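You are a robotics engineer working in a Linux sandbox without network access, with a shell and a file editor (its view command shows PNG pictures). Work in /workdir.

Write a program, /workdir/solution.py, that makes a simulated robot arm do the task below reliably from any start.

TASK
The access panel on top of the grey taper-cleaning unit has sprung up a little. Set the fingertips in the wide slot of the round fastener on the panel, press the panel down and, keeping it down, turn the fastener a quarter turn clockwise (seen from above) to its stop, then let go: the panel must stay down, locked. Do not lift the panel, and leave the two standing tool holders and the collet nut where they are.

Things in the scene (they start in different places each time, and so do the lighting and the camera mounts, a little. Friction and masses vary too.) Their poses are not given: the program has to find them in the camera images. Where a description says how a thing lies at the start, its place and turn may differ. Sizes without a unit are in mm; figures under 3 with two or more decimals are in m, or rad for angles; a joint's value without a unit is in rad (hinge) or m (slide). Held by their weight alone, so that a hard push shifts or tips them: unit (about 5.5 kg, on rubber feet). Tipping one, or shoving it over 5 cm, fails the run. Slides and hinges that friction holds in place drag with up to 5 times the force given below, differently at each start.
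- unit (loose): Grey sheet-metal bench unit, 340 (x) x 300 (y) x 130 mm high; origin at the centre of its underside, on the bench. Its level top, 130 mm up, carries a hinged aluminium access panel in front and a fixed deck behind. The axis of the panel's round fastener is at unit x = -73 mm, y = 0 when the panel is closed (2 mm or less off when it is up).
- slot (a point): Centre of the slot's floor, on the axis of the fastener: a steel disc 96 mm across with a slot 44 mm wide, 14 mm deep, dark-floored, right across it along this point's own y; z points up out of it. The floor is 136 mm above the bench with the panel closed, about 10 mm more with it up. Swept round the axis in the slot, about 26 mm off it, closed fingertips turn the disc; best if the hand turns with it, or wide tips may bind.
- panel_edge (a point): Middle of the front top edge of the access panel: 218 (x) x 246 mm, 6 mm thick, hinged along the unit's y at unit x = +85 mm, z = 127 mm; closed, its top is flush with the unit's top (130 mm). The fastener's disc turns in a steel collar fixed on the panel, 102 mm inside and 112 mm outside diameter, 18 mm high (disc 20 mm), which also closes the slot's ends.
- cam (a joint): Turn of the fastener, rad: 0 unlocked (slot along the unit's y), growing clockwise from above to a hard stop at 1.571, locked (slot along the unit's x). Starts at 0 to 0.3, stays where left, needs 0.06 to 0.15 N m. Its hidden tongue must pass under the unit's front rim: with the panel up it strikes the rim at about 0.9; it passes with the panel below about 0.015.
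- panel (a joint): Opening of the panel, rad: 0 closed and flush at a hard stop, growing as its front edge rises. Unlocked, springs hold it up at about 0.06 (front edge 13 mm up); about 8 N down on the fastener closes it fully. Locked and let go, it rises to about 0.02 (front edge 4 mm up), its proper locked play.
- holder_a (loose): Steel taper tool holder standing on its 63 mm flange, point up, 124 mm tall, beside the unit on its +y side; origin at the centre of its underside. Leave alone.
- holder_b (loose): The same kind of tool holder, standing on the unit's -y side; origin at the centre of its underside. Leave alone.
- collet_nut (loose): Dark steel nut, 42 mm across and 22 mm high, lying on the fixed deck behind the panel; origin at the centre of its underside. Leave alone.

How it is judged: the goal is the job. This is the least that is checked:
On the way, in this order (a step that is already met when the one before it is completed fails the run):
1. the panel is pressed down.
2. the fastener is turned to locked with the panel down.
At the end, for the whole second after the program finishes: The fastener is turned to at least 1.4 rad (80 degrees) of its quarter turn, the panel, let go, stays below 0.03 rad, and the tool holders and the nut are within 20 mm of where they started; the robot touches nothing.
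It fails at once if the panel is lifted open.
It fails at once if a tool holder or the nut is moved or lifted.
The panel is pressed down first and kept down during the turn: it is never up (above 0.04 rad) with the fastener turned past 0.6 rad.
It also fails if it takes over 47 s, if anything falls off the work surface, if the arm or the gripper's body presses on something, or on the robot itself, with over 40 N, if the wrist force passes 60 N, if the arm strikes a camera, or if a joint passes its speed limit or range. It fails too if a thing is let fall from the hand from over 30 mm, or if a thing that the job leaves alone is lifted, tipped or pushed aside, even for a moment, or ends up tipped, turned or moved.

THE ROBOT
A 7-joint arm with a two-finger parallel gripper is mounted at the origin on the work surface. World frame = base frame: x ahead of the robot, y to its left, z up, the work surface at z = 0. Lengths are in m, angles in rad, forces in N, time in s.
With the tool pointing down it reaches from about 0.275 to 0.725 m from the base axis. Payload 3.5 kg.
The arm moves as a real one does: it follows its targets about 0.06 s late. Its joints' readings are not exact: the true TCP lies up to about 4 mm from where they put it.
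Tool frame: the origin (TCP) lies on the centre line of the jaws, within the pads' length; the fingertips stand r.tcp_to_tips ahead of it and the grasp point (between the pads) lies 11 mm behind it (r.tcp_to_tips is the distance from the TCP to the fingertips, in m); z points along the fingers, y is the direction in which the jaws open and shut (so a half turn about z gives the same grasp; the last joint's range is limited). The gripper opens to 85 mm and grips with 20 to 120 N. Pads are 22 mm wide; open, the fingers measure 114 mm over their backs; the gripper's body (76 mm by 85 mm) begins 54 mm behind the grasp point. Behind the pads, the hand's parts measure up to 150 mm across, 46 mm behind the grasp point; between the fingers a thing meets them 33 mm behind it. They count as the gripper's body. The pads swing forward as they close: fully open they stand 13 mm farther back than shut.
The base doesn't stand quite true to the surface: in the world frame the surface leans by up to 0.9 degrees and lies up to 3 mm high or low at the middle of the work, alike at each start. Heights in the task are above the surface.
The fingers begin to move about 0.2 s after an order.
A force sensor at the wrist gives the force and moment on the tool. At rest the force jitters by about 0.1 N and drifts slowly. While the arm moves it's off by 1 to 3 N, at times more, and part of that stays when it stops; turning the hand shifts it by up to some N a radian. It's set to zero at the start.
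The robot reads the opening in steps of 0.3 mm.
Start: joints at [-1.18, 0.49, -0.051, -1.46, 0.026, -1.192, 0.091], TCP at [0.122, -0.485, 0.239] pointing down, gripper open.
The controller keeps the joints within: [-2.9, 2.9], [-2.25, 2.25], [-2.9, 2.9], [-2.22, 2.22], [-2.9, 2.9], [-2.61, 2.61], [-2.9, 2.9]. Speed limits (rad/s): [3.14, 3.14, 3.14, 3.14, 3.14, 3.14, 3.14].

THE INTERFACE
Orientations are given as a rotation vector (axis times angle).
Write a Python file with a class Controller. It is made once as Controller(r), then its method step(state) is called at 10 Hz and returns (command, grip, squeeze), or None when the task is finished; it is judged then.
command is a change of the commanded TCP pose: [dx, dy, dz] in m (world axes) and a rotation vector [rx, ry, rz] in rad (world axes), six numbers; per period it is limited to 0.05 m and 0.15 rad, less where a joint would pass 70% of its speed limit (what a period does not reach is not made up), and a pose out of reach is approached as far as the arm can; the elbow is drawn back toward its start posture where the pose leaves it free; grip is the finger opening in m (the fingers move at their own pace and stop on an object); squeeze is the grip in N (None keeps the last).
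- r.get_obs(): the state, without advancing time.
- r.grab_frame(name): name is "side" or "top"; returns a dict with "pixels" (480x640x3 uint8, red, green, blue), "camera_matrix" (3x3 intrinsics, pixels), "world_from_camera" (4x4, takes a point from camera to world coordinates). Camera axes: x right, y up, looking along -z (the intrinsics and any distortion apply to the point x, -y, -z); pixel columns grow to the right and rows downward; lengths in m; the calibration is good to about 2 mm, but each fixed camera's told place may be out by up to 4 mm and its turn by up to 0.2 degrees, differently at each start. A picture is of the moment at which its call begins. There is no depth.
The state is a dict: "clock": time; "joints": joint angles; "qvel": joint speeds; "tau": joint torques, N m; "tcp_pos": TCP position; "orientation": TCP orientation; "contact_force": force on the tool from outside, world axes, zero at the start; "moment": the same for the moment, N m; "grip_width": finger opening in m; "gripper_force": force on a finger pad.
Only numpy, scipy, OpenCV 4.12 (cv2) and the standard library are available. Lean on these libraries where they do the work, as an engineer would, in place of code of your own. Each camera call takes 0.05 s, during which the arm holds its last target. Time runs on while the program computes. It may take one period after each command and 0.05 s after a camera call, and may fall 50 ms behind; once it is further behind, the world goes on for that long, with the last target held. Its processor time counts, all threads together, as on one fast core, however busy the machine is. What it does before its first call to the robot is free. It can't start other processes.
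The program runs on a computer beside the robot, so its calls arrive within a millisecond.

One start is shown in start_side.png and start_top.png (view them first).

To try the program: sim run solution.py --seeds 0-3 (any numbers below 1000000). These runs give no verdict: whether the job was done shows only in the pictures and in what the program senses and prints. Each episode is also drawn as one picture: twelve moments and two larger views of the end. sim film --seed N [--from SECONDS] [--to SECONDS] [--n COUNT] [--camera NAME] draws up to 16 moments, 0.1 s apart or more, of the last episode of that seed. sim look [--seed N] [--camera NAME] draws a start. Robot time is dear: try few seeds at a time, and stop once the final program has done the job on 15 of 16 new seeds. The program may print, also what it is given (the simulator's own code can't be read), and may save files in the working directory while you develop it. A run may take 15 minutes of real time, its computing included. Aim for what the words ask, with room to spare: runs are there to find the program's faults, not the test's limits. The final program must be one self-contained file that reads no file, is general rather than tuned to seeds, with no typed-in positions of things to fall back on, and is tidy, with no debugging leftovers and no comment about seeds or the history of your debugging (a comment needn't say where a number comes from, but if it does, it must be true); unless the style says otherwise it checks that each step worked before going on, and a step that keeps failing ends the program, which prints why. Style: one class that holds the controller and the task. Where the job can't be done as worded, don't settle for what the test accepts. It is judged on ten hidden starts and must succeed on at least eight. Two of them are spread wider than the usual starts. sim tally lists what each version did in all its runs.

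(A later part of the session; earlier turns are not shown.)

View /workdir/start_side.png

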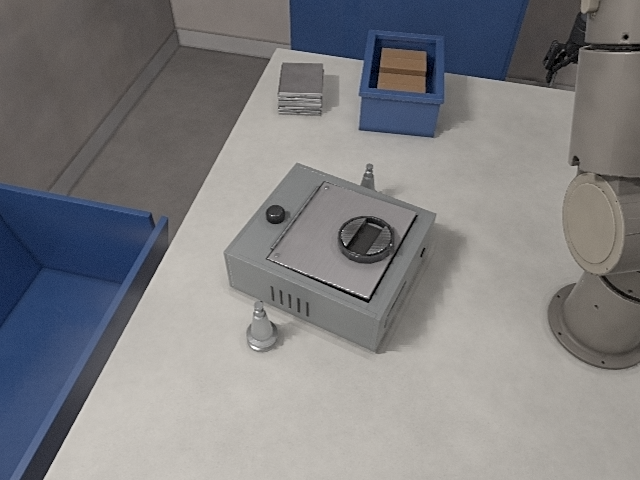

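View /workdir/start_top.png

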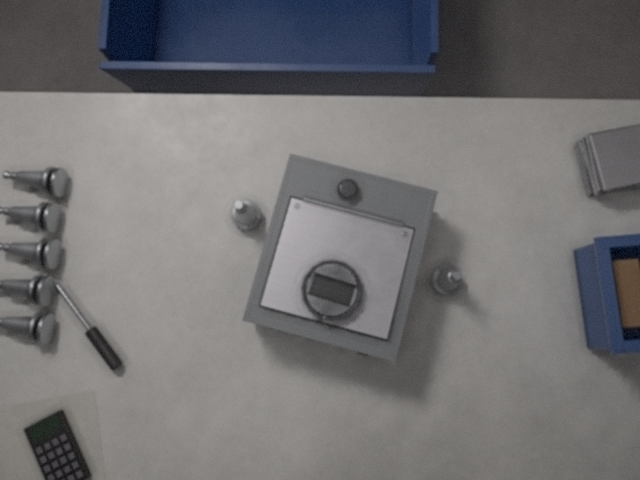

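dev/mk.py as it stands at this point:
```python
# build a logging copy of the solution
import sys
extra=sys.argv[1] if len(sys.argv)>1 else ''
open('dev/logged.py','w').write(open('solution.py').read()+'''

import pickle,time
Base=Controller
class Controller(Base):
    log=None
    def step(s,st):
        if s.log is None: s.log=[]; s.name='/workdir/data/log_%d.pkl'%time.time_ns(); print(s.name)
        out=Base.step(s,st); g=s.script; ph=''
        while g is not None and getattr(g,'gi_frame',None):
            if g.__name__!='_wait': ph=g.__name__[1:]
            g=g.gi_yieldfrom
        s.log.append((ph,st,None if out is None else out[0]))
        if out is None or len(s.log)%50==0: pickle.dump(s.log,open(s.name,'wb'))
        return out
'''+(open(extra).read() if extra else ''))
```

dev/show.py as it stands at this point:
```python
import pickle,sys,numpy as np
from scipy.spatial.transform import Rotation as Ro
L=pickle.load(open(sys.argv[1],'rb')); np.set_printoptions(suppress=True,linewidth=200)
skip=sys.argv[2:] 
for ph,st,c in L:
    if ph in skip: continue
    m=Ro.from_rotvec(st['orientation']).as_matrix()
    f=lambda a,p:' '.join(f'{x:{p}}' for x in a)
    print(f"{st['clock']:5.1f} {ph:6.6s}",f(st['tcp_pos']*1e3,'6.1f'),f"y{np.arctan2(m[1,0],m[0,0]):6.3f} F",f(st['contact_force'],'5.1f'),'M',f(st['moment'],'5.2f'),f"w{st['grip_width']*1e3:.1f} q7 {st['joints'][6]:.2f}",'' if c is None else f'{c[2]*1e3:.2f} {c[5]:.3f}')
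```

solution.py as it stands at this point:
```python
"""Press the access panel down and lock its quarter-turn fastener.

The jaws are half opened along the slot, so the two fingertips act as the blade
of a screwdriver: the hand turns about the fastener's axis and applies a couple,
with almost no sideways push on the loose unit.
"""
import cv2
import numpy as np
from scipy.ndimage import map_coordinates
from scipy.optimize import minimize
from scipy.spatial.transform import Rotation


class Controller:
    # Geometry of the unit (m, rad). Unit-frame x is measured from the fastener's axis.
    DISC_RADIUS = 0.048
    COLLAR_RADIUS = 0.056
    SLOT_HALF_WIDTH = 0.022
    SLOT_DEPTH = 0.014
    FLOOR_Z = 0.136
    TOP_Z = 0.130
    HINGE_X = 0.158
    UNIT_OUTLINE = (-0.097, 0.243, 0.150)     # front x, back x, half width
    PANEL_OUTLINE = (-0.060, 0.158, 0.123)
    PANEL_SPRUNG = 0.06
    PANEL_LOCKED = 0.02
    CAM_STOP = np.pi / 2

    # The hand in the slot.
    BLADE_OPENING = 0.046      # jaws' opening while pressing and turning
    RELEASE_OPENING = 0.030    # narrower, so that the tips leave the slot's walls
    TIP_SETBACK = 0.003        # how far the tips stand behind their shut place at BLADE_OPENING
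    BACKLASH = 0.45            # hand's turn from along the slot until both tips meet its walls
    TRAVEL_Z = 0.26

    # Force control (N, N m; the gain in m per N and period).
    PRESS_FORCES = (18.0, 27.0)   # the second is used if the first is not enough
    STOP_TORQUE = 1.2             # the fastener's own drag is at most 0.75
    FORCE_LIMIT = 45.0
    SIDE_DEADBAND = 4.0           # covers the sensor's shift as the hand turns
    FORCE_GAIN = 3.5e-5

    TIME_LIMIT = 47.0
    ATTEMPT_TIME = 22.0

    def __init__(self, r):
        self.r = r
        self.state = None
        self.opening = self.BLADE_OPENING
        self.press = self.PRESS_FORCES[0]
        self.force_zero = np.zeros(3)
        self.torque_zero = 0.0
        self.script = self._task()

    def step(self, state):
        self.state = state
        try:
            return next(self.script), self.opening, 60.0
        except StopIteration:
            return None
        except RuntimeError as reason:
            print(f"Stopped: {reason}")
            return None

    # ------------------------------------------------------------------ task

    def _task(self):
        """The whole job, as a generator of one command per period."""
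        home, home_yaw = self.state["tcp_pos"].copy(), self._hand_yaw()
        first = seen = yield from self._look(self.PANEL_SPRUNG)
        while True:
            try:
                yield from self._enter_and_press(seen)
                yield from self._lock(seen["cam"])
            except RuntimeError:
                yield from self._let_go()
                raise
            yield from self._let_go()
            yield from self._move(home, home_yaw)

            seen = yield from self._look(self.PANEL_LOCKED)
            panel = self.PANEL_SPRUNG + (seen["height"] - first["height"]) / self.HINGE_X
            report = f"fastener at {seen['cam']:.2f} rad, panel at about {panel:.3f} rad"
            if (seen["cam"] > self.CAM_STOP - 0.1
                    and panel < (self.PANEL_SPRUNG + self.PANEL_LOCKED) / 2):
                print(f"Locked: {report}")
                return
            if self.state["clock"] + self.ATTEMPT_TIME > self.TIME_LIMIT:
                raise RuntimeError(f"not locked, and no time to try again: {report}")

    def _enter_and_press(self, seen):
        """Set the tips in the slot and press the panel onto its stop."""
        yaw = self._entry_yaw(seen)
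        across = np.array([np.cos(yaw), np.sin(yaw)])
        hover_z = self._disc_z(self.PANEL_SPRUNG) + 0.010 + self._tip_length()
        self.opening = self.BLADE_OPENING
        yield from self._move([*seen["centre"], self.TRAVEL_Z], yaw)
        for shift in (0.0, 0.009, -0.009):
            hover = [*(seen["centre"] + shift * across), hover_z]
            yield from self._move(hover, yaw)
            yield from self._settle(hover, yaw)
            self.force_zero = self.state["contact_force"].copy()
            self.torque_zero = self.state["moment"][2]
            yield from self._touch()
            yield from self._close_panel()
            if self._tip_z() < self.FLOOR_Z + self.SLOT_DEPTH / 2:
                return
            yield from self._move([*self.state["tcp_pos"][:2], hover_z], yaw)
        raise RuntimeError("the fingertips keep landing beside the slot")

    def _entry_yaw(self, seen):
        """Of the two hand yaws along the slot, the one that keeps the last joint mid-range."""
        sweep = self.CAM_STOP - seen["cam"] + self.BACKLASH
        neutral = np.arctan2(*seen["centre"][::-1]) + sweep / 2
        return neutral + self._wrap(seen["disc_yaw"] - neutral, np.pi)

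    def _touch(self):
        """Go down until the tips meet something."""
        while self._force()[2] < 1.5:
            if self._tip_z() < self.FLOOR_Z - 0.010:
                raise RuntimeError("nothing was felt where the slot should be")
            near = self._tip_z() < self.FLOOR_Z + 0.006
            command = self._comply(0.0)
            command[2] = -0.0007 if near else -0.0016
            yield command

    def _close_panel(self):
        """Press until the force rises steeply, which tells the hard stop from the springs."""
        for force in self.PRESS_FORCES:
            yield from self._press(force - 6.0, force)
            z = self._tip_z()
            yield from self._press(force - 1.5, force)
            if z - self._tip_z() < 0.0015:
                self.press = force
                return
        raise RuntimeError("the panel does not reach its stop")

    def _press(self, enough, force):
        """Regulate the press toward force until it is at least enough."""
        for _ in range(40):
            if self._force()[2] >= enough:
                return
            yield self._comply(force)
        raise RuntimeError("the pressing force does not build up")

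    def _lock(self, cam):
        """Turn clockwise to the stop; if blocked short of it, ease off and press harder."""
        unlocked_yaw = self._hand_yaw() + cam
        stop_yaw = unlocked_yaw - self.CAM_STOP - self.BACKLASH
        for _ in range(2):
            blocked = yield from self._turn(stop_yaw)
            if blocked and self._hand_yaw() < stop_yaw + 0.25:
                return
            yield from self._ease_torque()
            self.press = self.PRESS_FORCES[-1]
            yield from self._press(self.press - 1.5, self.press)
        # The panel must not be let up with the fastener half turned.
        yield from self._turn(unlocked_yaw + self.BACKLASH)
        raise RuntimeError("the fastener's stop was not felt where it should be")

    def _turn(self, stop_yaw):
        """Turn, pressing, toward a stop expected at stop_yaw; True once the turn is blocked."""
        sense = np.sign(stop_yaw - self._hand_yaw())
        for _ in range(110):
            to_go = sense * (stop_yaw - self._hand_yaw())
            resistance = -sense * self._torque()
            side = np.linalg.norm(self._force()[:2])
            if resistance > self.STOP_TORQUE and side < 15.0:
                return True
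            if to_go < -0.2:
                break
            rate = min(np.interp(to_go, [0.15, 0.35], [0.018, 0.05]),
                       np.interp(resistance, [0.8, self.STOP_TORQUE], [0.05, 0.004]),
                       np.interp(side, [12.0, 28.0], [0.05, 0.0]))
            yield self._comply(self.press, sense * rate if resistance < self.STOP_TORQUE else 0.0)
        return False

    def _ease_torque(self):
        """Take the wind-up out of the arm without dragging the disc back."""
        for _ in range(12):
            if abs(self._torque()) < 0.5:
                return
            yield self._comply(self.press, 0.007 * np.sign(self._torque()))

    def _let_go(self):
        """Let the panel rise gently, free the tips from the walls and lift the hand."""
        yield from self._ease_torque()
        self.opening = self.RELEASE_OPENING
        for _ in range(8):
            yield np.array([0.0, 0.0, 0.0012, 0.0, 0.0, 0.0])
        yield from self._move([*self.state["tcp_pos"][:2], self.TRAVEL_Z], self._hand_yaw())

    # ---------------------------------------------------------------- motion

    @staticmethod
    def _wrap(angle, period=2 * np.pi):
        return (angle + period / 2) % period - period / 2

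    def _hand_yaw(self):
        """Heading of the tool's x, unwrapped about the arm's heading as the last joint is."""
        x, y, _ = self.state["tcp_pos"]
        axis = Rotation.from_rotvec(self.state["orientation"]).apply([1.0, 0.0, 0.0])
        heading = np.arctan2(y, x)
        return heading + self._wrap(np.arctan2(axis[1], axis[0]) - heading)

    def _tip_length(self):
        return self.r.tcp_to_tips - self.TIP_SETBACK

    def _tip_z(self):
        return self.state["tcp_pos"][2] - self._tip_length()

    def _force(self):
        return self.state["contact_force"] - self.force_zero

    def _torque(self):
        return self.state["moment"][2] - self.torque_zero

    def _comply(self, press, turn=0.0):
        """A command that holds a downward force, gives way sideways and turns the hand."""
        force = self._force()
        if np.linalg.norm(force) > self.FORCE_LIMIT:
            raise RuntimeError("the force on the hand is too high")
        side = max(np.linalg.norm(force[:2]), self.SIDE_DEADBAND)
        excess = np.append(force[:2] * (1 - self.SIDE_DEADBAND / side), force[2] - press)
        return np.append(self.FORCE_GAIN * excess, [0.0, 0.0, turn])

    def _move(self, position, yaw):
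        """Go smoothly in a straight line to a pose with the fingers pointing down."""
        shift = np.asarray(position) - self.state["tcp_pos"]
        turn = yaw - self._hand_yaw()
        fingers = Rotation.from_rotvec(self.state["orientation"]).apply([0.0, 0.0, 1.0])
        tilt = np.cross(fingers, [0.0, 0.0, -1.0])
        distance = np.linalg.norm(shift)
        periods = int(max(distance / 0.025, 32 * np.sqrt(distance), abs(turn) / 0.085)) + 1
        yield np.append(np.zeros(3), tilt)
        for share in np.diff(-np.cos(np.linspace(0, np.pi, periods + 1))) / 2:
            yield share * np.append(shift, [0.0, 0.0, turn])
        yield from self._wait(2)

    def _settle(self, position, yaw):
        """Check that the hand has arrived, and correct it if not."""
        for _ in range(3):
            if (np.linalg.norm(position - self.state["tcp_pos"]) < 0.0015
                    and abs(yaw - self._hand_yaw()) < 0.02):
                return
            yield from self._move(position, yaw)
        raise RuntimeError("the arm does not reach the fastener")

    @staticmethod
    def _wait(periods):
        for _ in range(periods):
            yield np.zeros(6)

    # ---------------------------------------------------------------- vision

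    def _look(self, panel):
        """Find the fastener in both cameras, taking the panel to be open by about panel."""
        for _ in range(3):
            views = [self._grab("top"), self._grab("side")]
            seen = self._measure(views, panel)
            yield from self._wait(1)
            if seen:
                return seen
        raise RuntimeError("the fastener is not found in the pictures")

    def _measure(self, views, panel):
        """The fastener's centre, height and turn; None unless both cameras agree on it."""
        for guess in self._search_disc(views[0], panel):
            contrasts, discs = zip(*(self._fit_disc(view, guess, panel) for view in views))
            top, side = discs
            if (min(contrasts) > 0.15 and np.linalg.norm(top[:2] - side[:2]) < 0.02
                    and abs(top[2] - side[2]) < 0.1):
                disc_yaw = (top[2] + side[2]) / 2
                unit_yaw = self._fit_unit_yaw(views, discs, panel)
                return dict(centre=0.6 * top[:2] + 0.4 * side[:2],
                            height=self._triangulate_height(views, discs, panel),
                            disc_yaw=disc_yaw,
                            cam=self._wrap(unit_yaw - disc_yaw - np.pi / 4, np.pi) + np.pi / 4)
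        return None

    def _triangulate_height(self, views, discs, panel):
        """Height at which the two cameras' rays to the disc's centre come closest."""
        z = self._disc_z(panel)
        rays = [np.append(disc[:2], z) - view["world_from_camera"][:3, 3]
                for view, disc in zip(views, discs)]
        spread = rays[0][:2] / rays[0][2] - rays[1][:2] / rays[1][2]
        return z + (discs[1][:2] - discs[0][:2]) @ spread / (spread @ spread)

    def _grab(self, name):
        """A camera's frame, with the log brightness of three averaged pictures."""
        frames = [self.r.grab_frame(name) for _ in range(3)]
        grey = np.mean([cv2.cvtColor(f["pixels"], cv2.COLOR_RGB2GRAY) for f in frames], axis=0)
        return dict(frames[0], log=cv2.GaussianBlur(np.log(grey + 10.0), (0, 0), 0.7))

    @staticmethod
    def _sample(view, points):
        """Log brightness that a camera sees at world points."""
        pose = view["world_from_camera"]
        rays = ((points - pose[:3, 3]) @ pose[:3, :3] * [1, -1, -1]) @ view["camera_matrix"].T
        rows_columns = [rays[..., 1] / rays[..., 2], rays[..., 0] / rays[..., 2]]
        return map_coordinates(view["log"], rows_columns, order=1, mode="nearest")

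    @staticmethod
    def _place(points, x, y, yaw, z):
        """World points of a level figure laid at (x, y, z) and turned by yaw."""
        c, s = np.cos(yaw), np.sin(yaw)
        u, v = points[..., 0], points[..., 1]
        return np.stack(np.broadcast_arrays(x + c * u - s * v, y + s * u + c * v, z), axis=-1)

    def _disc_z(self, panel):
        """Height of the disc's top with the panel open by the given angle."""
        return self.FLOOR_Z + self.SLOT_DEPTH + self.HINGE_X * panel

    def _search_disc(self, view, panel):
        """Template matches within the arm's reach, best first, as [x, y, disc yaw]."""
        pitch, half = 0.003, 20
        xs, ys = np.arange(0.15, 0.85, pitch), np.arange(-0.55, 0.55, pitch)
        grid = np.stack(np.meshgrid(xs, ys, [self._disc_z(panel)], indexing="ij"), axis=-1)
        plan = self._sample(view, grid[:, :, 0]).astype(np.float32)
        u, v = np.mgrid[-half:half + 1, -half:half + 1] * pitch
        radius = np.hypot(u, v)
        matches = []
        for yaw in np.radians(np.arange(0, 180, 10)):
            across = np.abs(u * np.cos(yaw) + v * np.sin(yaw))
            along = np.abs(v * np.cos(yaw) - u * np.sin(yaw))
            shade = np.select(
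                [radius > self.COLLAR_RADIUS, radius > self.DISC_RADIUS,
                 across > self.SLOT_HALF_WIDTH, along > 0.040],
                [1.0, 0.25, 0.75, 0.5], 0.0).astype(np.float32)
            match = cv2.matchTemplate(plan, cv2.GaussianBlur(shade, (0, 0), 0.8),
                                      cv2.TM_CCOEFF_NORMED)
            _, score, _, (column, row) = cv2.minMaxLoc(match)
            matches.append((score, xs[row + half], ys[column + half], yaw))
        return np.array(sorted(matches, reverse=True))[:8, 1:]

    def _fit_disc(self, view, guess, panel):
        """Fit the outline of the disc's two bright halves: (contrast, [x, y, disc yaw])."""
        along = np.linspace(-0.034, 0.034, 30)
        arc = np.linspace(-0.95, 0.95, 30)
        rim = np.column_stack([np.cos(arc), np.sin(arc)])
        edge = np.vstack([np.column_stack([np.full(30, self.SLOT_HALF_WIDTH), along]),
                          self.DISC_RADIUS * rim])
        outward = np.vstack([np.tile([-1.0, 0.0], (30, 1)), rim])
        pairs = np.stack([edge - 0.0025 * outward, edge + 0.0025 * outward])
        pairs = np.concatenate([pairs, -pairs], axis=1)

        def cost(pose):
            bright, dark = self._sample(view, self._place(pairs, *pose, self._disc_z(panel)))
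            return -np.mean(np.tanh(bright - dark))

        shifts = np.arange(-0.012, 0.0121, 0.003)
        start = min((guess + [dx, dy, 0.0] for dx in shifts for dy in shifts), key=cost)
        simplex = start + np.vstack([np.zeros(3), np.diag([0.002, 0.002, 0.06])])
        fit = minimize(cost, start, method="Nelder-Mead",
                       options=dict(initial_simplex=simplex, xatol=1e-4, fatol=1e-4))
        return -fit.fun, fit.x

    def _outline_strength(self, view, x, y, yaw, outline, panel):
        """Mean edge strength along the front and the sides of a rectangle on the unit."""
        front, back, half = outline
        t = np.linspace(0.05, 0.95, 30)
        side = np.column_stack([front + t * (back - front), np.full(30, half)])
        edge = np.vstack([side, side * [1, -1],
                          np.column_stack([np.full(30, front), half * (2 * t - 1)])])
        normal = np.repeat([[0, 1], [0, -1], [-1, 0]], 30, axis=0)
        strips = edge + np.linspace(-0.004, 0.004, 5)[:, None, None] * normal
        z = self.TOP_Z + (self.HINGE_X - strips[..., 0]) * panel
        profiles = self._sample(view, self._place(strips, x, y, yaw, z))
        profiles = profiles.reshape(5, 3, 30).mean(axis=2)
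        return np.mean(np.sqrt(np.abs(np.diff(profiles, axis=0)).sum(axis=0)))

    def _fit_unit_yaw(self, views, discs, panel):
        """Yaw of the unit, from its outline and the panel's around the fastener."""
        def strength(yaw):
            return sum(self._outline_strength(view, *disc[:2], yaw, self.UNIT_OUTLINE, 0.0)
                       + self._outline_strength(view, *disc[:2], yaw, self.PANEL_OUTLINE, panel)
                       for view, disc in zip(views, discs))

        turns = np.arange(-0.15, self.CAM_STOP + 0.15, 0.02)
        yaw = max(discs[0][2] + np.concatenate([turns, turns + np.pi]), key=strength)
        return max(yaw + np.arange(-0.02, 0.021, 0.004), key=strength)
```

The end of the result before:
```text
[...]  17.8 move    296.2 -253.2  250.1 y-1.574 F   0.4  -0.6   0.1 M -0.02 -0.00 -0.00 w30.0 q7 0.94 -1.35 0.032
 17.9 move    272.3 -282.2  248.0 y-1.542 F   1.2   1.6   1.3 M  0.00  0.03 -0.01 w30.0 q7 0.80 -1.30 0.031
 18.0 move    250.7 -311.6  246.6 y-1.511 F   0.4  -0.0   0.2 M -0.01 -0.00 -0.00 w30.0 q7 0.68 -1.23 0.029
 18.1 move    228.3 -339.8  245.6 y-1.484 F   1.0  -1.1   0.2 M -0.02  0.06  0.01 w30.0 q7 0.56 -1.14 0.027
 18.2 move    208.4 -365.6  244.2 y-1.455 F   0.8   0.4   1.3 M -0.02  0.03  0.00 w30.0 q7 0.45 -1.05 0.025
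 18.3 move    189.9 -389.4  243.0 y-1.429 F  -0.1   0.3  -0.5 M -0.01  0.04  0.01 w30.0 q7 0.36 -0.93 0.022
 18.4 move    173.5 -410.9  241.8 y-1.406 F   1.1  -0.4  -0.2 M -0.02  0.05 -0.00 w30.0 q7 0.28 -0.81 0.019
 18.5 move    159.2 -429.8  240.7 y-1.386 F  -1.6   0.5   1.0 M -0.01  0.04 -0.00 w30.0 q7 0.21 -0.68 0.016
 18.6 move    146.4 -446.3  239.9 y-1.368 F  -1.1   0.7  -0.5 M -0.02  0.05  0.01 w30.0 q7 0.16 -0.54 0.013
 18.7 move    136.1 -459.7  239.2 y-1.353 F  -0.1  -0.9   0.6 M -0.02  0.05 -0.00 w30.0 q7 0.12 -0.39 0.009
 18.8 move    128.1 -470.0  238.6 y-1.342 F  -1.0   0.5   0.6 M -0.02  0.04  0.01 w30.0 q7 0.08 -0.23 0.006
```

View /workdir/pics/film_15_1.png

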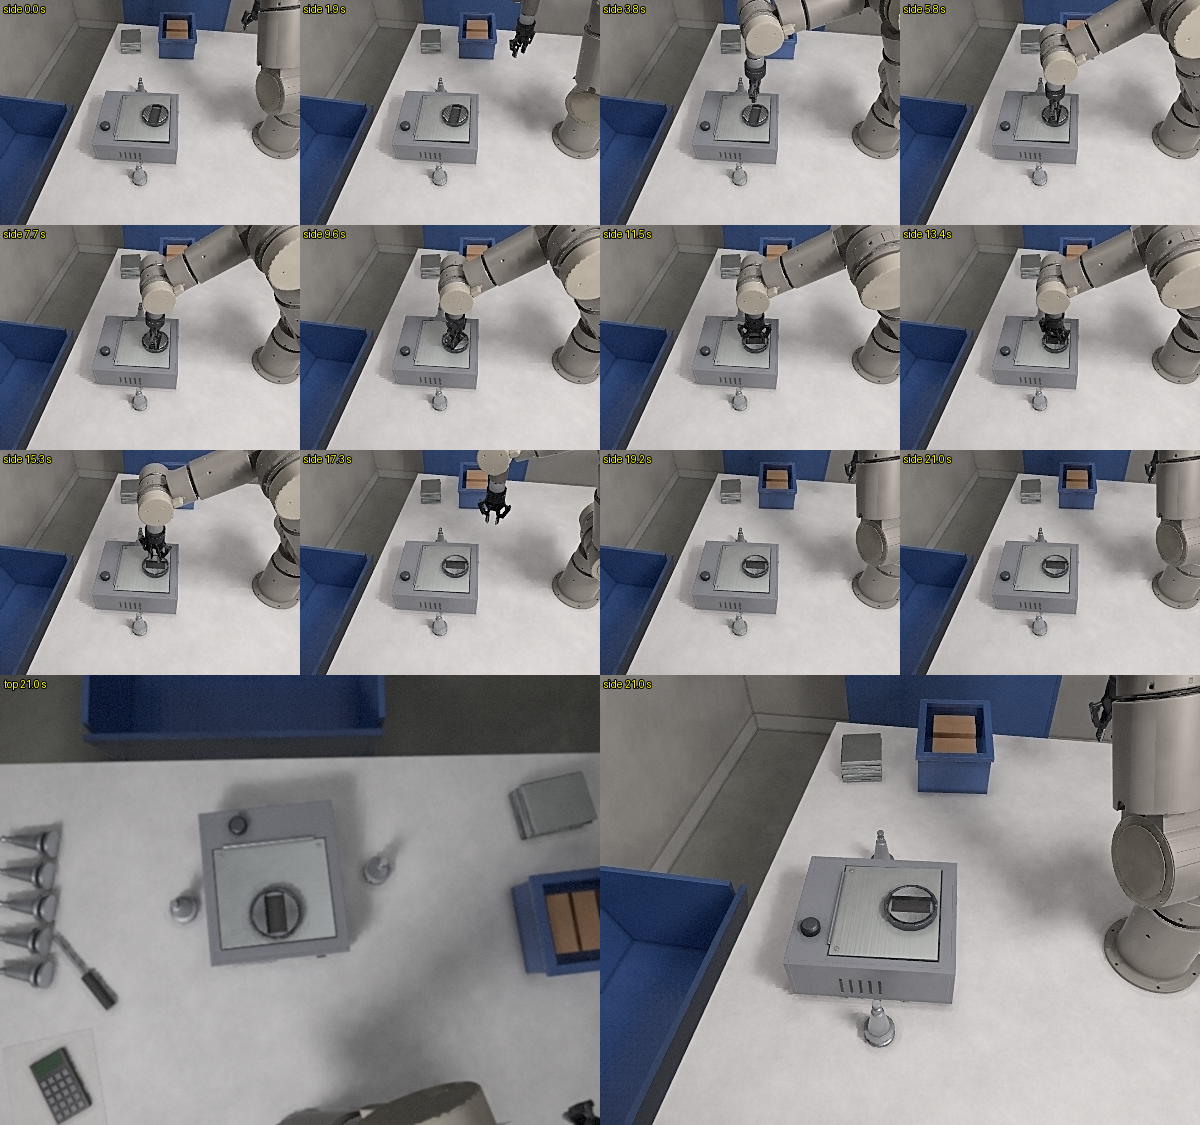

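```bash
cd /workdir; python3 - <<'E'
s=open('solution.py').read()
s=s.replace("RELEASE_OPENING = 0.030","RELEASE_OPENING = 0.036")
s=s.replace('''        self.opening = self.RELEASE_OPENING
        for _ in range(8):
            yield np.array([0.0, 0.0, 0.0012, 0.0, 0.0, 0.0])
''','''        rise = np.array([0.0, 0.0, 0.0012, 0.0, 0.0, 0.0])
        yield from [rise] * 4
        self.opening = self.RELEASE_OPENING
        yield from [rise] * 4
''')
s=s.replace("            yield self._comply(self.press, 0.007 * np.sign(self._torque()))","            yield np.append(np.zeros(5), 0.007 * np.sign(self._torque()))")
open('solution.py','w').write(s)
E
cat > dev/f1.txt <<'E'
    def _enter_and_press(s,seen):
        y=s._entry_yaw(seen)
        seen=dict(seen,centre=seen['centre']+0.016*np.array([np.cos(y),np.sin(y)]))
        yield from Base._enter_and_press(s,seen)
E
cat > dev/f2.txt <<'E'
    def _lock(s,cam):
        s.press=4.5
        for _ in range(30): yield s._comply(s.press)
        yield from Base._lock(s,cam)
E
python3 dev/mk.py dev/f1.txt; sim run dev/logged.py --seeds 3;  python3 dev/show.py $(ls data/log_*|tail -1) move | awk 'NR%3==0 || /let_go/' ; python3 dev/mk.py dev/f2.txt; sim run dev/logged.py --seeds 4; python3 dev/show.py $(ls data/log_*|tail -1) move touch| awk 'NR%3==0|| /let_go/'
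```

```text
seed 3: ran (28.73 s, 0.13 s of it while the program computed)
  peaks (forces smoothed over 0.04 s; joint_speed as a share of its limit): {'wrist_N': 22.11, 'joint_speed': 0.44}
  printed:
    /workdir/data/log_1799221180142944860.pkl
    Locked: fastener at 1.57 rad, panel at about 0.016 rad
seed 3 drawn, picture: /workdir/pics/film_16_3.png
1 run
  4.7 touch   539.8  -93.4  174.0 y-0.487 F  -0.5   0.1   0.1 M -0.00  0.01 -0.00 w46.0 q7 0.47 -1.60 0.000
  5.0 touch   540.2  -93.4  168.7 y-0.487 F  -0.2   0.0  -0.6 M  0.00  0.01 -0.00 w46.0 q7 0.47 -1.60 0.000
  5.3 touch   540.8  -93.5  164.3 y-0.487 F  -0.1   0.2  -0.1 M  0.01  0.01 -0.00 w46.0 q7 0.46 -1.60 0.000
  5.6 press   540.6  -93.3  159.5 y-0.487 F  -0.7   0.7   3.0 M  0.15  0.12 -0.00 w46.0 q7 0.46 -0.52 0.000
  5.9 press   540.2  -93.3  157.1 y-0.487 F   0.2   1.5   5.4 M  0.36 -0.15 -0.00 w46.0 q7 0.45 -0.44 0.000
  6.2 press   539.9  -93.2  155.7 y-0.487 F   0.6   1.4   7.0 M  0.43 -0.35 -0.00 w46.0 q7 0.45 -0.38 0.000
  6.5 press   539.7  -93.1  154.6 y-0.486 F  -0.3   1.8   8.6 M  0.54 -0.19  0.02 w46.0 q7 0.44 -0.33 0.000
  6.8 press   539.8  -93.1  154.0 y-0.486 F  -1.8   2.6  13.0 M  0.77  0.06  0.06 w46.0 q7 0.44 -0.17 0.000
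  7.1 press   539.8  -93.2  153.9 y-0.486 F  -2.7   3.1  16.2 M  0.88  0.26  0.06 w46.0 q7 0.44 -0.06 0.000
  8.9 touch   549.0  -98.6  173.2 y-0.487 F   0.1  -0.0  -0.3 M  0.01 -0.01 -0.00 w46.0 q7 0.43 -1.60 0.000
  9.2 touch   548.1  -98.9  167.6 y-0.487 F  -0.4   0.1  -0.3 M  0.00  0.01 -0.01 w46.0 q7 0.43 -1.60 0.000
  9.5 touch   548.0  -98.6  162.7 y-0.488 F  -0.5  -0.1   0.3 M  0.01  0.01 -0.00 w46.0 q7 0.42 -1.60 0.000
  9.8 press   547.7  -98.5  159.5 y-0.487 F  -2.6   0.8   3.3 M  0.25  0.50  0.02 w46.0 q7 0.42 -0.50 0.000
 10.1 press   547.6  -98.4  157.9 y-0.487 F  -5.2   1.9   5.6 M  0.53  0.96  0.11 w46.0 q7 0.42 -0.42 0.000
 10.4 press   547.4  -98.4  156.8 y-0.487 F  -6.2   2.2   6.7 M  0.65  1.11  0.15 w46.0 q7 0.42 -0.38 0.000
 10.7 press   547.2  -98.3  155.8 y-0.487 F  -6.1   2.4   7.9 M  0.72  1.17  0.16 w46.0 q7 0.42 -0.34 0.000
 11.0 press   547.0  -98.2  155.0 y-0.487 F  -6.5   2.5   9.2 M  0.76  1.18  0.16 w46.0 q7 0.42 -0.29 0.000
 11.3 press   546.9  -98.2  154.3 y-0.487 F  -6.5   2.6  11.0 M  0.83  1.16  0.17 w46.0 q7 0.42 -0.23 0.000
 11.6 press   546.9  -98.2  154.1 y-0.486 F  -7.1   2.8  14.5 M  0.94  1.24  0.18 w46.0 q7 0.42 -0.11 0.000
 11.9 press   546.9  -98.2  154.1 y-0.487 F  -6.7   2.7  15.9 M  0.97  1.16  0.18 w46.0 q7 0.42 -0.06 0.000
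 13.8 touch   532.8  -90.7  173.8 y-0.489 F   0.1  -0.2   0.1 M -0.00  0.01  0.01 w46.0 q7 0.42 -1.60 0.000
 14.1 touch   532.0  -90.4  167.7 y-0.488 F  -0.9   0.3  -0.1 M  0.01  0.01 -0.00 w46.0 q7 0.42 -1.60 0.000
 14.4 touch   531.9  -90.4  162.8 y-0.488 F  -0.0   0.2  -0.1 M  0.00  0.01  0.01 w46.0 q7 0.42 -1.60 0.000
 14.7 touch   531.9  -90.4  158.0 y-0.488 F  -0.7   0.3   0.1 M  0.01  0.01 -0.00 w46.0 q7 0.42 -1.60 0.000
 15.0 touch   532.0  -90.4  153.2 y-0.488 F  -0.6  -0.3  -0.6 M -0.00  0.02 -0.01 w46.0 q7 0.42 -1.60 0.000
 15.3 touch   531.9  -90.4  148.4 y-0.488 F  -0.7   0.3   0.8 M  0.04  0.10 -0.01 w46.0 q7 0.42 -1.60 0.000
 15.6 press   531.8  -90.3  145.2 y-0.487 F  -2.1   0.9   3.5 M  0.29  0.43  0.05 w46.0 q7 0.42 -0.49 0.000
 15.9 press   531.6  -90.3  143.7 y-0.487 F  -3.7   1.5   5.1 M  0.49  0.71  0.10 w46.0 q7 0.42 -0.44 0.000
 16.2 press   531.6  -90.2  142.4 y-0.487 F  -4.2   1.8   6.5 M  0.60  0.85  0.13 w46.0 q7 0.42 -0.39 0.000
 16.5 press   531.5  -90.2  141.3 y-0.487 F  -5.0   2.1   7.2 M  0.66  0.91  0.13 w46.0 q7 0.42 -0.37 0.000
 16.8 press   531.5  -90.1  140.4 y-0.487 F  -5.3   2.5   9.4 M  0.76  0.93  0.14 w46.0 q7 0.42 -0.29 0.000
 17.1 press   531.5  -90.2  140.3 y-0.487 F  -6.7   3.0  14.5 M  0.99  1.13  0.18 w46.0 q7 0.41 -0.11 0.000
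 17.4 turn    531.5  -90.1  140.2 y-0.487 F  -6.5   2.9  16.9 M  1.03  1.08  0.17 w46.0 q7 0.41 -0.03 -0.050
 17.7 turn    530.6  -90.7  140.1 y-0.607 F  -6.5   1.8  20.9 M  0.78  1.15  0.20 w46.0 q7 0.52 0.11 -0.050
 18.0 turn    529.6  -91.3  140.1 y-0.758 F  -8.2  -0.8  19.6 M  0.31  1.36  0.22 w46.0 q7 0.65 0.07 -0.050
 18.3 turn    528.7  -91.3  140.1 y-0.908 F  -9.1   0.5  19.8 M  0.34  1.41  0.20 w46.0 q7 0.79 0.08 -0.050
 18.6 turn    528.0  -91.0  140.1 y-1.058 F  -8.6   0.9  17.8 M  0.44  1.57  0.22 w46.0 q7 0.92 0.01 -0.050
 18.9 turn    527.4  -90.9  140.0 y-1.208 F  -8.8   1.0  18.0 M  0.44  1.58  0.22 w46.0 q7 1.06 0.01 -0.050
 19.2 turn    526.7  -91.0  140.0 y-1.358 F  -9.8  -0.5  17.4 M  0.11  1.68  0.22 w46.0 q7 1.20 -0.01 -0.050
 19.5 turn    526.0  -91.5  140.0 y-1.508 F  -8.9  -1.3  17.4 M -0.17  1.78  0.23 w46.0 q7 1.34 -0.01 -0.050
 19.8 turn    525.1  -92.0  140.0 y-1.658 F  -9.2  -2.8  17.6 M -0.37  1.99  0.24 w46.0 q7 1.48 -0.00 -0.050
 20.1 turn    524.2  -92.3  140.0 y-1.808 F -10.6  -2.7  17.4 M -0.45  2.20  0.26 w46.0 q7 1.62 -0.01 -0.050
 20.4 turn    523.2  -92.5  139.9 y-1.958 F -11.1  -2.9  18.0 M -0.40  2.44  0.26 w46.0 q7 1.76 0.01 -0.050
 20.7 turn    523.5  -91.6  140.0 y-2.088 F  -6.6  -1.1  15.7 M  0.12  1.43  0.66 w46.0 q7 1.89 -0.07 -0.029
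 21.0 turn    525.0  -90.4  139.9 y-2.166 F  -2.7   0.6  19.4 M  0.40  1.07  1.12 w46.0 q7 1.97 0.06 -0.013
 21.3 turn    526.1  -89.6  140.0 y-2.213 F   0.2   2.6  16.9 M  0.77  0.67  1.06 w46.0 q7 2.02 -0.03 -0.018
 21.6 ease_t  526.9  -89.1  140.0 y-2.245 F   1.1   2.6  17.7 M  1.03  0.38  1.24 w46.0 q7 2.06 0.00 0.007
 21.9 ease_t  526.9  -89.1  140.0 y-2.233 F   1.4   3.0  17.6 M  1.14  0.23  0.51 w46.0 q7 2.06 0.00 0.007
 22.0 let_go  526.9  -89.0  140.0 y-2.228 F   1.5   3.5  17.1 M  1.21  0.19  0.27 w46.0 q7 2.06 1.20 0.000
 22.1 let_go  526.9  -89.0  140.1 y-2.224 F   2.4   2.6  12.0 M  0.99 -0.11  0.11 w46.0 q7 2.06 1.20 0.000
 22.2 let_go  526.9  -89.0  140.4 y-2.224 F   2.6   1.9   4.6 M  0.71 -0.30  0.10 w46.0 q7 2.07 1.20 0.000
 22.3 let_go  526.9  -89.0  141.5 y-2.224 F   3.1   2.4   3.9 M  0.69 -0.55  0.09 w46.0 q7 2.07 1.20 0.000
 22.4 let_go  527.0  -89.0  143.1 y-2.225 F   5.2   2.5   3.0 M  0.80 -0.93  0.05 w46.0 q7 2.07 1.20 0.000
 22.5 let_go  526.4  -88.9  143.9 y-2.224 F   4.7   2.2  -2.2 M  0.63 -0.82  0.16 w46.0 q7 2.08 1.20 0.000
 22.6 let_go  525.7  -88.8  144.7 y-2.224 F   3.6   3.0  -3.5 M  0.79 -0.65  0.15 w46.0 q7 2.08 1.20 0.000
 22.7 let_go  525.0  -90.2  146.6 y-2.226 F   2.4   1.9  -1.9 M  0.53 -0.38  0.08 w36.2 q7 2.08 1.20 0.000
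 27.0 look    121.6 -481.4  237.3 y-1.323 F   0.3  -0.1  -0.1 M  0.01 -0.01 -0.00 w35.9 q7 0.08 0.00 0.000
seed 4: ran (25.31 s, 0.21 s of it while the program computed)
  peaks (forces smoothed over 0.04 s; joint_speed as a share of its limit): {'wrist_N': 17.95, 'joint_speed': 0.31}
  printed:
    /workdir/data/log_1799221234189144818.pkl
    Locked: fastener at 1.57 rad, panel at about 0.022 rad
seed 4 drawn, picture: /workdir/pics/film_17_4.png
1 run
  8.3 press   497.5   32.8  148.4 y 2.432 F   0.2   2.5   2.3 M  0.18  0.23 -0.01 w46.0 q7 -2.24 -0.56 0.000
  8.6 press   497.4   32.8  146.9 y 2.432 F  -1.6   2.8   3.5 M  0.33  0.61 -0.06 w46.0 q7 -2.24 -0.52 0.000
  8.9 press   497.4   32.8  145.3 y 2.433 F  -3.1   3.6   5.1 M  0.54  0.91 -0.01 w46.0 q7 -2.25 -0.46 0.000
  9.2 press   497.4   32.8  144.0 y 2.433 F  -3.5   3.5   6.4 M  0.65  0.96  0.07 w46.0 q7 -2.26 -0.41 0.000
  9.5 press   497.4   32.9  142.9 y 2.434 F  -3.9   3.5   7.3 M  0.69  0.96  0.16 w46.0 q7 -2.26 -0.38 0.000
  9.8 press   497.3   33.0  141.8 y 2.434 F  -4.0   3.2   8.0 M  0.70  0.96  0.15 w46.0 q7 -2.27 -0.36 0.000
 10.1 press   497.4   32.9  141.2 y 2.434 F  -5.0   3.6  13.0 M  0.79  1.07  0.17 w46.0 q7 -2.27 -0.18 0.000
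 10.4 press   497.4   32.9  141.1 y 2.434 F  -5.4   3.5  16.2 M  0.82  1.11  0.17 w46.0 q7 -2.27 -0.07 0.000
 10.7 lock    497.4   32.9  141.3 y 2.434 F  -4.5   2.4  10.9 M  0.54  0.95  0.13 w46.0 q7 -2.27 0.21 0.000
 11.0 lock    497.4   32.9  141.4 y 2.433 F  -3.6   2.2   8.0 M  0.39  0.82  0.10 w46.0 q7 -2.28 0.12 0.000
 11.3 lock    497.4   32.9  141.8 y 2.433 F  -3.2   2.1   7.6 M  0.37  0.76  0.10 w46.0 q7 -2.28 0.10 0.000
 11.6 lock    497.4   32.9  142.1 y 2.433 F  -2.9   2.1   7.3 M  0.33  0.71  0.10 w46.0 q7 -2.28 0.09 0.000
 11.9 lock    497.4   32.9  142.3 y 2.433 F  -2.7   2.0   7.3 M  0.30  0.69  0.09 w46.0 q7 -2.28 0.09 0.000
 12.2 lock    497.4   32.8  142.6 y 2.433 F  -2.4   2.0   6.7 M  0.27  0.67  0.09 w46.0 q7 -2.29 0.07 0.000
 12.5 lock    497.4   32.8  142.8 y 2.433 F  -2.1   2.0   6.6 M  0.25  0.66  0.09 w46.0 q7 -2.29 0.06 0.000
 12.8 lock    497.4   32.8  142.9 y 2.433 F  -2.1   2.0   6.4 M  0.23  0.65  0.09 w46.0 q7 -2.29 0.06 0.000
 13.1 lock    497.4   32.8  143.1 y 2.433 F  -1.9   1.9   6.2 M  0.22  0.64  0.09 w46.0 q7 -2.29 0.05 0.000
 13.4 lock    497.5   32.8  143.2 y 2.433 F  -1.9   2.1   6.2 M  0.20  0.62  0.09 w46.0 q7 -2.29 0.05 0.000
 13.7 turn    498.4   31.7  143.9 y 2.362 F   1.5  -1.7   5.1 M -0.64 -0.08  0.13 w46.0 q7 -2.23 0.01 -0.050
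 14.0 turn    499.1   31.1  144.0 y 2.213 F   2.9  -3.1   5.1 M -1.01 -0.42  0.15 w46.0 q7 -2.10 0.01 -0.050
 14.3 turn    499.0   31.1  143.9 y 2.063 F   2.8  -3.0   4.7 M -0.85 -0.30  0.19 w46.0 q7 -1.97 -0.00 -0.050
 14.6 turn    498.9   30.9  143.9 y 1.913 F   3.0  -3.2   5.3 M -0.99 -0.24  0.19 w46.0 q7 -1.83 0.02 -0.050
 14.9 turn    498.8   30.6  143.8 y 1.763 F   3.2  -4.2   4.5 M -1.10 -0.18  0.19 w46.0 q7 -1.70 -0.01 -0.050
 15.2 turn    498.7   30.4  143.7 y 1.613 F   2.6  -4.8   4.6 M -1.11 -0.08  0.19 w46.0 q7 -1.56 -0.00 -0.050
 15.5 turn    498.6   30.1  143.6 y 1.463 F   1.8  -5.2   4.9 M -1.14  0.03  0.19 w46.0 q7 -1.42 0.00 -0.050
 15.8 turn    498.4   29.8  143.6 y 1.313 F   1.0  -4.9   4.5 M -1.13  0.15  0.19 w46.0 q7 -1.28 -0.01 -0.050
 16.1 turn    498.2   29.6  143.5 y 1.163 F   0.9  -5.0   4.4 M -1.07  0.28  0.19 w46.0 q7 -1.14 -0.01 -0.050
 16.4 turn    497.9   29.4  143.4 y 1.013 F   0.0  -4.8   5.3 M -1.03  0.41  0.18 w46.0 q7 -1.00 0.02 -0.046
 16.7 turn    497.7   29.3  143.3 y 0.887 F  -0.4  -4.8   4.8 M -0.93  0.51  0.19 w46.0 q7 -0.88 0.00 -0.026
 17.0 turn    497.7   29.5  143.0 y 0.813 F  -1.2  -4.9   5.9 M -1.00  0.76  0.18 w46.0 q7 -0.80 0.04 -0.018
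 17.3 turn    497.6   29.5  143.1 y 0.760 F  -0.3  -3.6   6.0 M -0.78  0.51  0.21 w46.0 q7 -0.75 0.04 -0.018
 17.6 turn    498.2   30.3  143.2 y 0.708 F   0.9  -2.7   5.2 M -0.44  0.19  0.42 w46.0 q7 -0.69 0.02 -0.018
 17.9 ease_t  498.3   30.3  143.3 y 0.676 F   1.4  -2.9   5.2 M -0.53  0.09  1.68 w46.0 q7 -0.65 0.00 0.007
 18.2 ease_t  498.3   30.4  143.7 y 0.684 F   4.3  -3.5   4.8 M -0.59 -0.52  0.91 w46.0 q7 -0.64 0.00 0.007
 18.4 let_go  498.2   30.5  143.9 y 0.693 F   6.6  -3.3   4.5 M -0.56 -0.99  0.46 w46.0 q7 -0.64 1.20 0.000
 18.5 let_go  498.2   30.4  144.2 y 0.697 F   6.4  -3.5   3.6 M -0.52 -0.98  0.32 w46.0 q7 -0.64 1.20 0.000
 18.6 let_go  498.2   30.4  145.0 y 0.697 F   6.6  -4.0  -4.4 M -0.74 -1.05  0.35 w46.0 q7 -0.64 1.20 0.000
 18.7 let_go  497.9   30.5  145.4 y 0.697 F   8.5  -4.5 -11.5 M -0.95 -1.42  0.30 w46.0 q7 -0.64 1.20 0.000
 18.8 let_go  497.4   30.7  146.2 y 0.696 F   7.0  -3.5 -12.3 M -0.75 -1.13  0.26 w46.0 q7 -0.64 1.20 0.000
 18.9 let_go  496.9   31.0  147.2 y 0.696 F   5.3  -2.4 -11.4 M -0.56 -0.82  0.24 w46.0 q7 -0.63 1.20 0.000
 19.0 let_go  496.3   31.2  148.5 y 0.697 F   4.1  -1.0  -9.7 M -0.25 -0.54  0.20 w46.0 q7 -0.63 1.20 0.000
 19.1 let_go  496.4   31.0  151.2 y 0.697 F   1.4   0.1  -0.1 M  0.01 -0.04  0.01 w36.2 q7 -0.63 1.20 0.000
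```

```bash
cd /workdir; python3 - <<'E'
s=open('solution.py').read()
s=s.replace("RELEASE_OPENING = 0.036","RELEASE_OPENING = 0.032")
a=s.index("        rise = np.array"); b=s.index("        yield from self._move([*self.state[\"tcp_pos\"][:2], self.TRAVEL_Z]")
s=s[:a]+'''        for opening in np.linspace(self.BLADE_OPENING, self.RELEASE_OPENING, 10)[1:]:
            self.opening = opening
            yield np.array([0.0, 0.0, 0.001, 0.0, 0.0, 0.0])
'''+s[b:]
s=s.replace("abs(self._torque()) < 0.5","abs(self._torque()) < 0.4")
open('solution.py','w').write(s)
E
cat > dev/f2.txt <<'E'
    def _lock(s,cam):
        for _ in range(6): yield np.array([0,0,.001,0,0,0])
        yield from s._wait(3)
        s.press=s._force()[2]-0.5
        yield from Base._lock(s,cam)
E
python3 dev/mk.py dev/f2.txt; sim run dev/logged.py --seeds 4; python3 dev/show.py $(ls data/log_*|tail -1) move touch| awk 'NR%2==0|| /let_go/'
```

```text
seed 4: ran (23.32 s, 0.23 s of it while the program computed)
  peaks (forces smoothed over 0.04 s; joint_speed as a share of its limit): {'wrist_N': 17.94, 'joint_speed': 0.31}
  printed:
    /workdir/data/log_1799221290588356177.pkl
    Locked: fastener at 1.57 rad, panel at about 0.022 rad
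seed 4 drawn, picture: /workdir/pics/film_18_4.png
1 run
  8.2 press   497.6   32.7  149.7 y 2.432 F   0.6   2.0   1.8 M  0.13  0.17 -0.01 w46.0 q7 -2.23 -0.58 0.000
  8.4 press   497.5   32.8  148.0 y 2.432 F  -0.9   2.5   2.9 M  0.22  0.40 -0.03 w46.0 q7 -2.24 -0.54 0.000
  8.6 press   497.4   32.8  146.9 y 2.432 F  -1.6   2.8   3.5 M  0.33  0.61 -0.06 w46.0 q7 -2.24 -0.52 0.000
  8.8 press   497.4   32.8  145.8 y 2.432 F  -2.6   3.4   4.4 M  0.47  0.82 -0.04 w46.0 q7 -2.25 -0.48 0.000
  9.0 press   497.4   32.8  144.9 y 2.433 F  -3.6   3.9   5.3 M  0.60  0.97  0.03 w46.0 q7 -2.25 -0.45 0.000
  9.2 press   497.4   32.8  144.0 y 2.433 F  -3.5   3.5   6.4 M  0.65  0.96  0.07 w46.0 q7 -2.26 -0.41 0.000
  9.4 press   497.4   32.9  143.3 y 2.434 F  -3.9   3.8   7.0 M  0.68  0.97  0.14 w46.0 q7 -2.26 -0.39 0.000
  9.6 press   497.3   32.9  142.5 y 2.434 F  -4.0   3.5   7.7 M  0.69  0.96  0.17 w46.0 q7 -2.26 -0.37 0.000
  9.8 press   497.3   33.0  141.8 y 2.434 F  -4.0   3.2   8.0 M  0.70  0.96  0.15 w46.0 q7 -2.27 -0.36 0.000
 10.0 press   497.3   32.9  141.3 y 2.434 F  -4.7   3.4  10.8 M  0.74  1.02  0.17 w46.0 q7 -2.27 -0.26 0.000
 10.2 press   497.4   32.9  141.2 y 2.434 F  -5.3   3.5  14.5 M  0.82  1.10  0.17 w46.0 q7 -2.27 -0.13 0.000
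 10.4 press   497.4   32.9  141.1 y 2.434 F  -5.4   3.5  16.2 M  0.82  1.11  0.17 w46.0 q7 -2.27 -0.07 0.000
 10.6 lock    497.4   32.9  141.2 y 2.434 F  -5.4   2.9  13.6 M  0.67  1.13  0.16 w46.0 q7 -2.27 1.00 0.000
 10.8 lock    497.4   32.8  142.0 y 2.434 F  -3.2   2.2   7.2 M  0.43  0.78  0.11 w46.0 q7 -2.28 1.00 0.000
 11.0 lock    497.4   32.8  143.1 y 2.433 F  -1.6   2.5   6.3 M  0.37  0.47  0.09 w46.0 q7 -2.28 1.00 0.000
 11.2 lock    497.6   32.7  144.8 y 2.433 F  -1.4   2.1   5.2 M  0.24  0.49  0.07 w46.0 q7 -2.28 0.00 0.000
 11.4 turn    497.5   32.7  145.2 y 2.433 F   0.8   1.7   4.4 M  0.09  0.04  0.08 w46.0 q7 -2.28 0.02 -0.050
 11.6 turn    498.3   31.9  147.5 y 2.361 F   2.4  -1.7   2.2 M -0.55 -0.27  0.10 w46.0 q7 -2.22 -0.06 -0.050
 11.8 turn    498.3   32.1  147.1 y 2.261 F   2.7  -1.4   2.9 M -0.60 -0.29  0.10 w46.0 q7 -2.13 -0.03 -0.050
 12.0 turn    498.2   32.0  147.1 y 2.161 F   2.6  -2.2   3.0 M -0.62 -0.26  0.10 w46.0 q7 -2.04 -0.03 -0.050
 12.2 turn    498.2   32.0  147.0 y 2.061 F   2.3  -2.0   2.5 M -0.66 -0.19  0.10 w46.0 q7 -1.96 -0.05 -0.050
 12.4 turn    498.1   31.8  146.9 y 1.962 F   2.4  -3.2   2.6 M -0.85 -0.22  0.19 w46.0 q7 -1.87 -0.04 -0.050
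 12.6 turn    498.2   31.6  146.8 y 1.862 F   2.8  -3.0   3.3 M -0.87 -0.23  0.19 w46.0 q7 -1.78 -0.02 -0.050
 12.8 turn    498.2   31.5  146.8 y 1.762 F   3.1  -3.3   2.7 M -0.92 -0.23  0.19 w46.0 q7 -1.69 -0.04 -0.050
 13.0 turn    498.2   31.4  146.7 y 1.662 F   2.9  -3.6   3.2 M -0.95 -0.23  0.18 w46.0 q7 -1.60 -0.02 -0.050
 13.2 turn    498.2   31.3  146.6 y 1.562 F   2.9  -3.9   2.4 M -0.97 -0.21  0.19 w46.0 q7 -1.51 -0.05 -0.050
 13.4 turn    498.2   31.2  146.5 y 1.462 F   3.3  -3.5   3.1 M -0.98 -0.20  0.19 w46.0 q7 -1.41 -0.03 -0.050
 13.6 turn    498.2   31.1  146.4 y 1.362 F   2.5  -3.3   2.4 M -0.96 -0.17  0.19 w46.0 q7 -1.32 -0.05 -0.050
 13.8 turn    497.8   31.0  145.6 y 1.267 F   3.6  -5.8  -4.7 M -1.40 -0.64  0.76 w46.0 q7 -1.23 -0.30 -0.050
 14.0 turn    497.8   31.0  145.2 y 1.165 F   1.5  -4.2  -1.1 M -1.21 -0.38  0.49 w46.0 q7 -1.14 -0.18 -0.050
 14.2 turn    497.8   30.9  144.9 y 1.064 F   1.5  -4.1   0.8 M -1.09 -0.18  0.38 w46.0 q7 -1.04 -0.11 -0.050
 14.4 turn    497.8   30.9  144.8 y 0.965 F   1.5  -4.4   2.8 M -0.99 -0.03  0.30 w46.0 q7 -0.95 -0.04 -0.038
 14.6 turn    497.8   30.8  144.8 y 0.887 F   0.8  -3.4   3.7 M -0.92  0.06  0.25 w46.0 q7 -0.87 -0.01 -0.026
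 14.8 turn    497.8   30.8  144.7 y 0.831 F   1.0  -5.4   3.0 M -1.16  0.08  0.25 w46.0 q7 -0.82 -0.03 -0.018
 15.0 turn    497.8   30.9  144.0 y 0.792 F   0.9  -7.2   4.9 M -1.43  0.21  0.18 w46.0 q7 -0.78 0.03 -0.018
 15.2 turn    497.7   30.9  144.1 y 0.757 F   2.0  -6.4   4.7 M -1.29 -0.05  0.18 w46.0 q7 -0.74 0.03 -0.018
 15.4 turn    497.7   30.8  144.1 y 0.721 F   1.7  -5.4   5.3 M -1.19 -0.03  0.17 w46.0 q7 -0.70 0.05 -0.018
 15.6 turn    497.7   30.7  144.2 y 0.690 F   0.9  -5.7   5.0 M -1.26  0.09  0.81 w46.0 q7 -0.66 0.04 -0.018
 15.8 ease_t  497.6   30.6  144.2 y 0.674 F   0.7  -5.4   5.2 M -1.25  0.17  1.68 w46.0 q7 -0.64 0.00 0.007
 16.0 ease_t  497.7   30.7  144.2 y 0.681 F   1.1  -5.7   4.8 M -1.22  0.07  1.13 w46.0 q7 -0.64 0.00 0.007
 16.2 ease_t  497.7   30.7  144.3 y 0.690 F   1.2  -4.7   5.0 M -1.05  0.01  0.60 w46.0 q7 -0.64 0.00 0.007
 16.3 let_go  497.7   30.8  144.2 y 0.695 F   1.5  -4.7   4.9 M -0.97 -0.04  0.36 w46.0 q7 -0.64 1.00 0.000
 16.4 let_go  497.8   30.8  144.5 y 0.699 F   2.4  -4.8   4.3 M -0.96 -0.22  0.20 w46.0 q7 -0.64 1.00 0.000
 16.5 let_go  497.7   30.8  144.9 y 0.700 F   3.6  -5.9  -5.3 M -1.32 -0.51  0.27 w46.0 q7 -0.64 1.00 0.000
 16.6 let_go  496.9   31.2  145.6 y 0.698 F   1.8  -3.7  -3.6 M -0.79 -0.01  0.06 w44.3 q7 -0.64 1.00 0.000
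 16.7 let_go  496.7   31.5  146.9 y 0.699 F   0.3  -2.3  -3.1 M -0.54  0.19  0.07 w43.0 q7 -0.63 1.00 0.000
 16.8 let_go  497.2   31.6  148.5 y 0.699 F   0.4  -1.0  -1.2 M -0.28  0.13  0.04 w41.4 q7 -0.63 1.00 0.000
 16.9 let_go  497.6   31.6  149.7 y 0.699 F   1.4   0.0  -0.1 M -0.03 -0.02  0.02 w39.8 q7 -0.63 1.00 0.000
 17.0 let_go  497.5   31.3  150.7 y 0.699 F   1.7   0.1   0.1 M  0.01 -0.03  0.01 w38.1 q7 -0.63 1.00 0.000
 17.1 let_go  497.2   31.0  151.6 y 0.699 F   1.1   0.1  -0.1 M  0.01 -0.03  0.01 w36.5 q7 -0.62 1.00 0.000
 21.5 look    122.3 -481.7  237.0 y-1.323 F   0.2   0.4   0.2 M  0.03 -0.02 -0.00 w31.9 q7 -0.06 0.00 0.000
```

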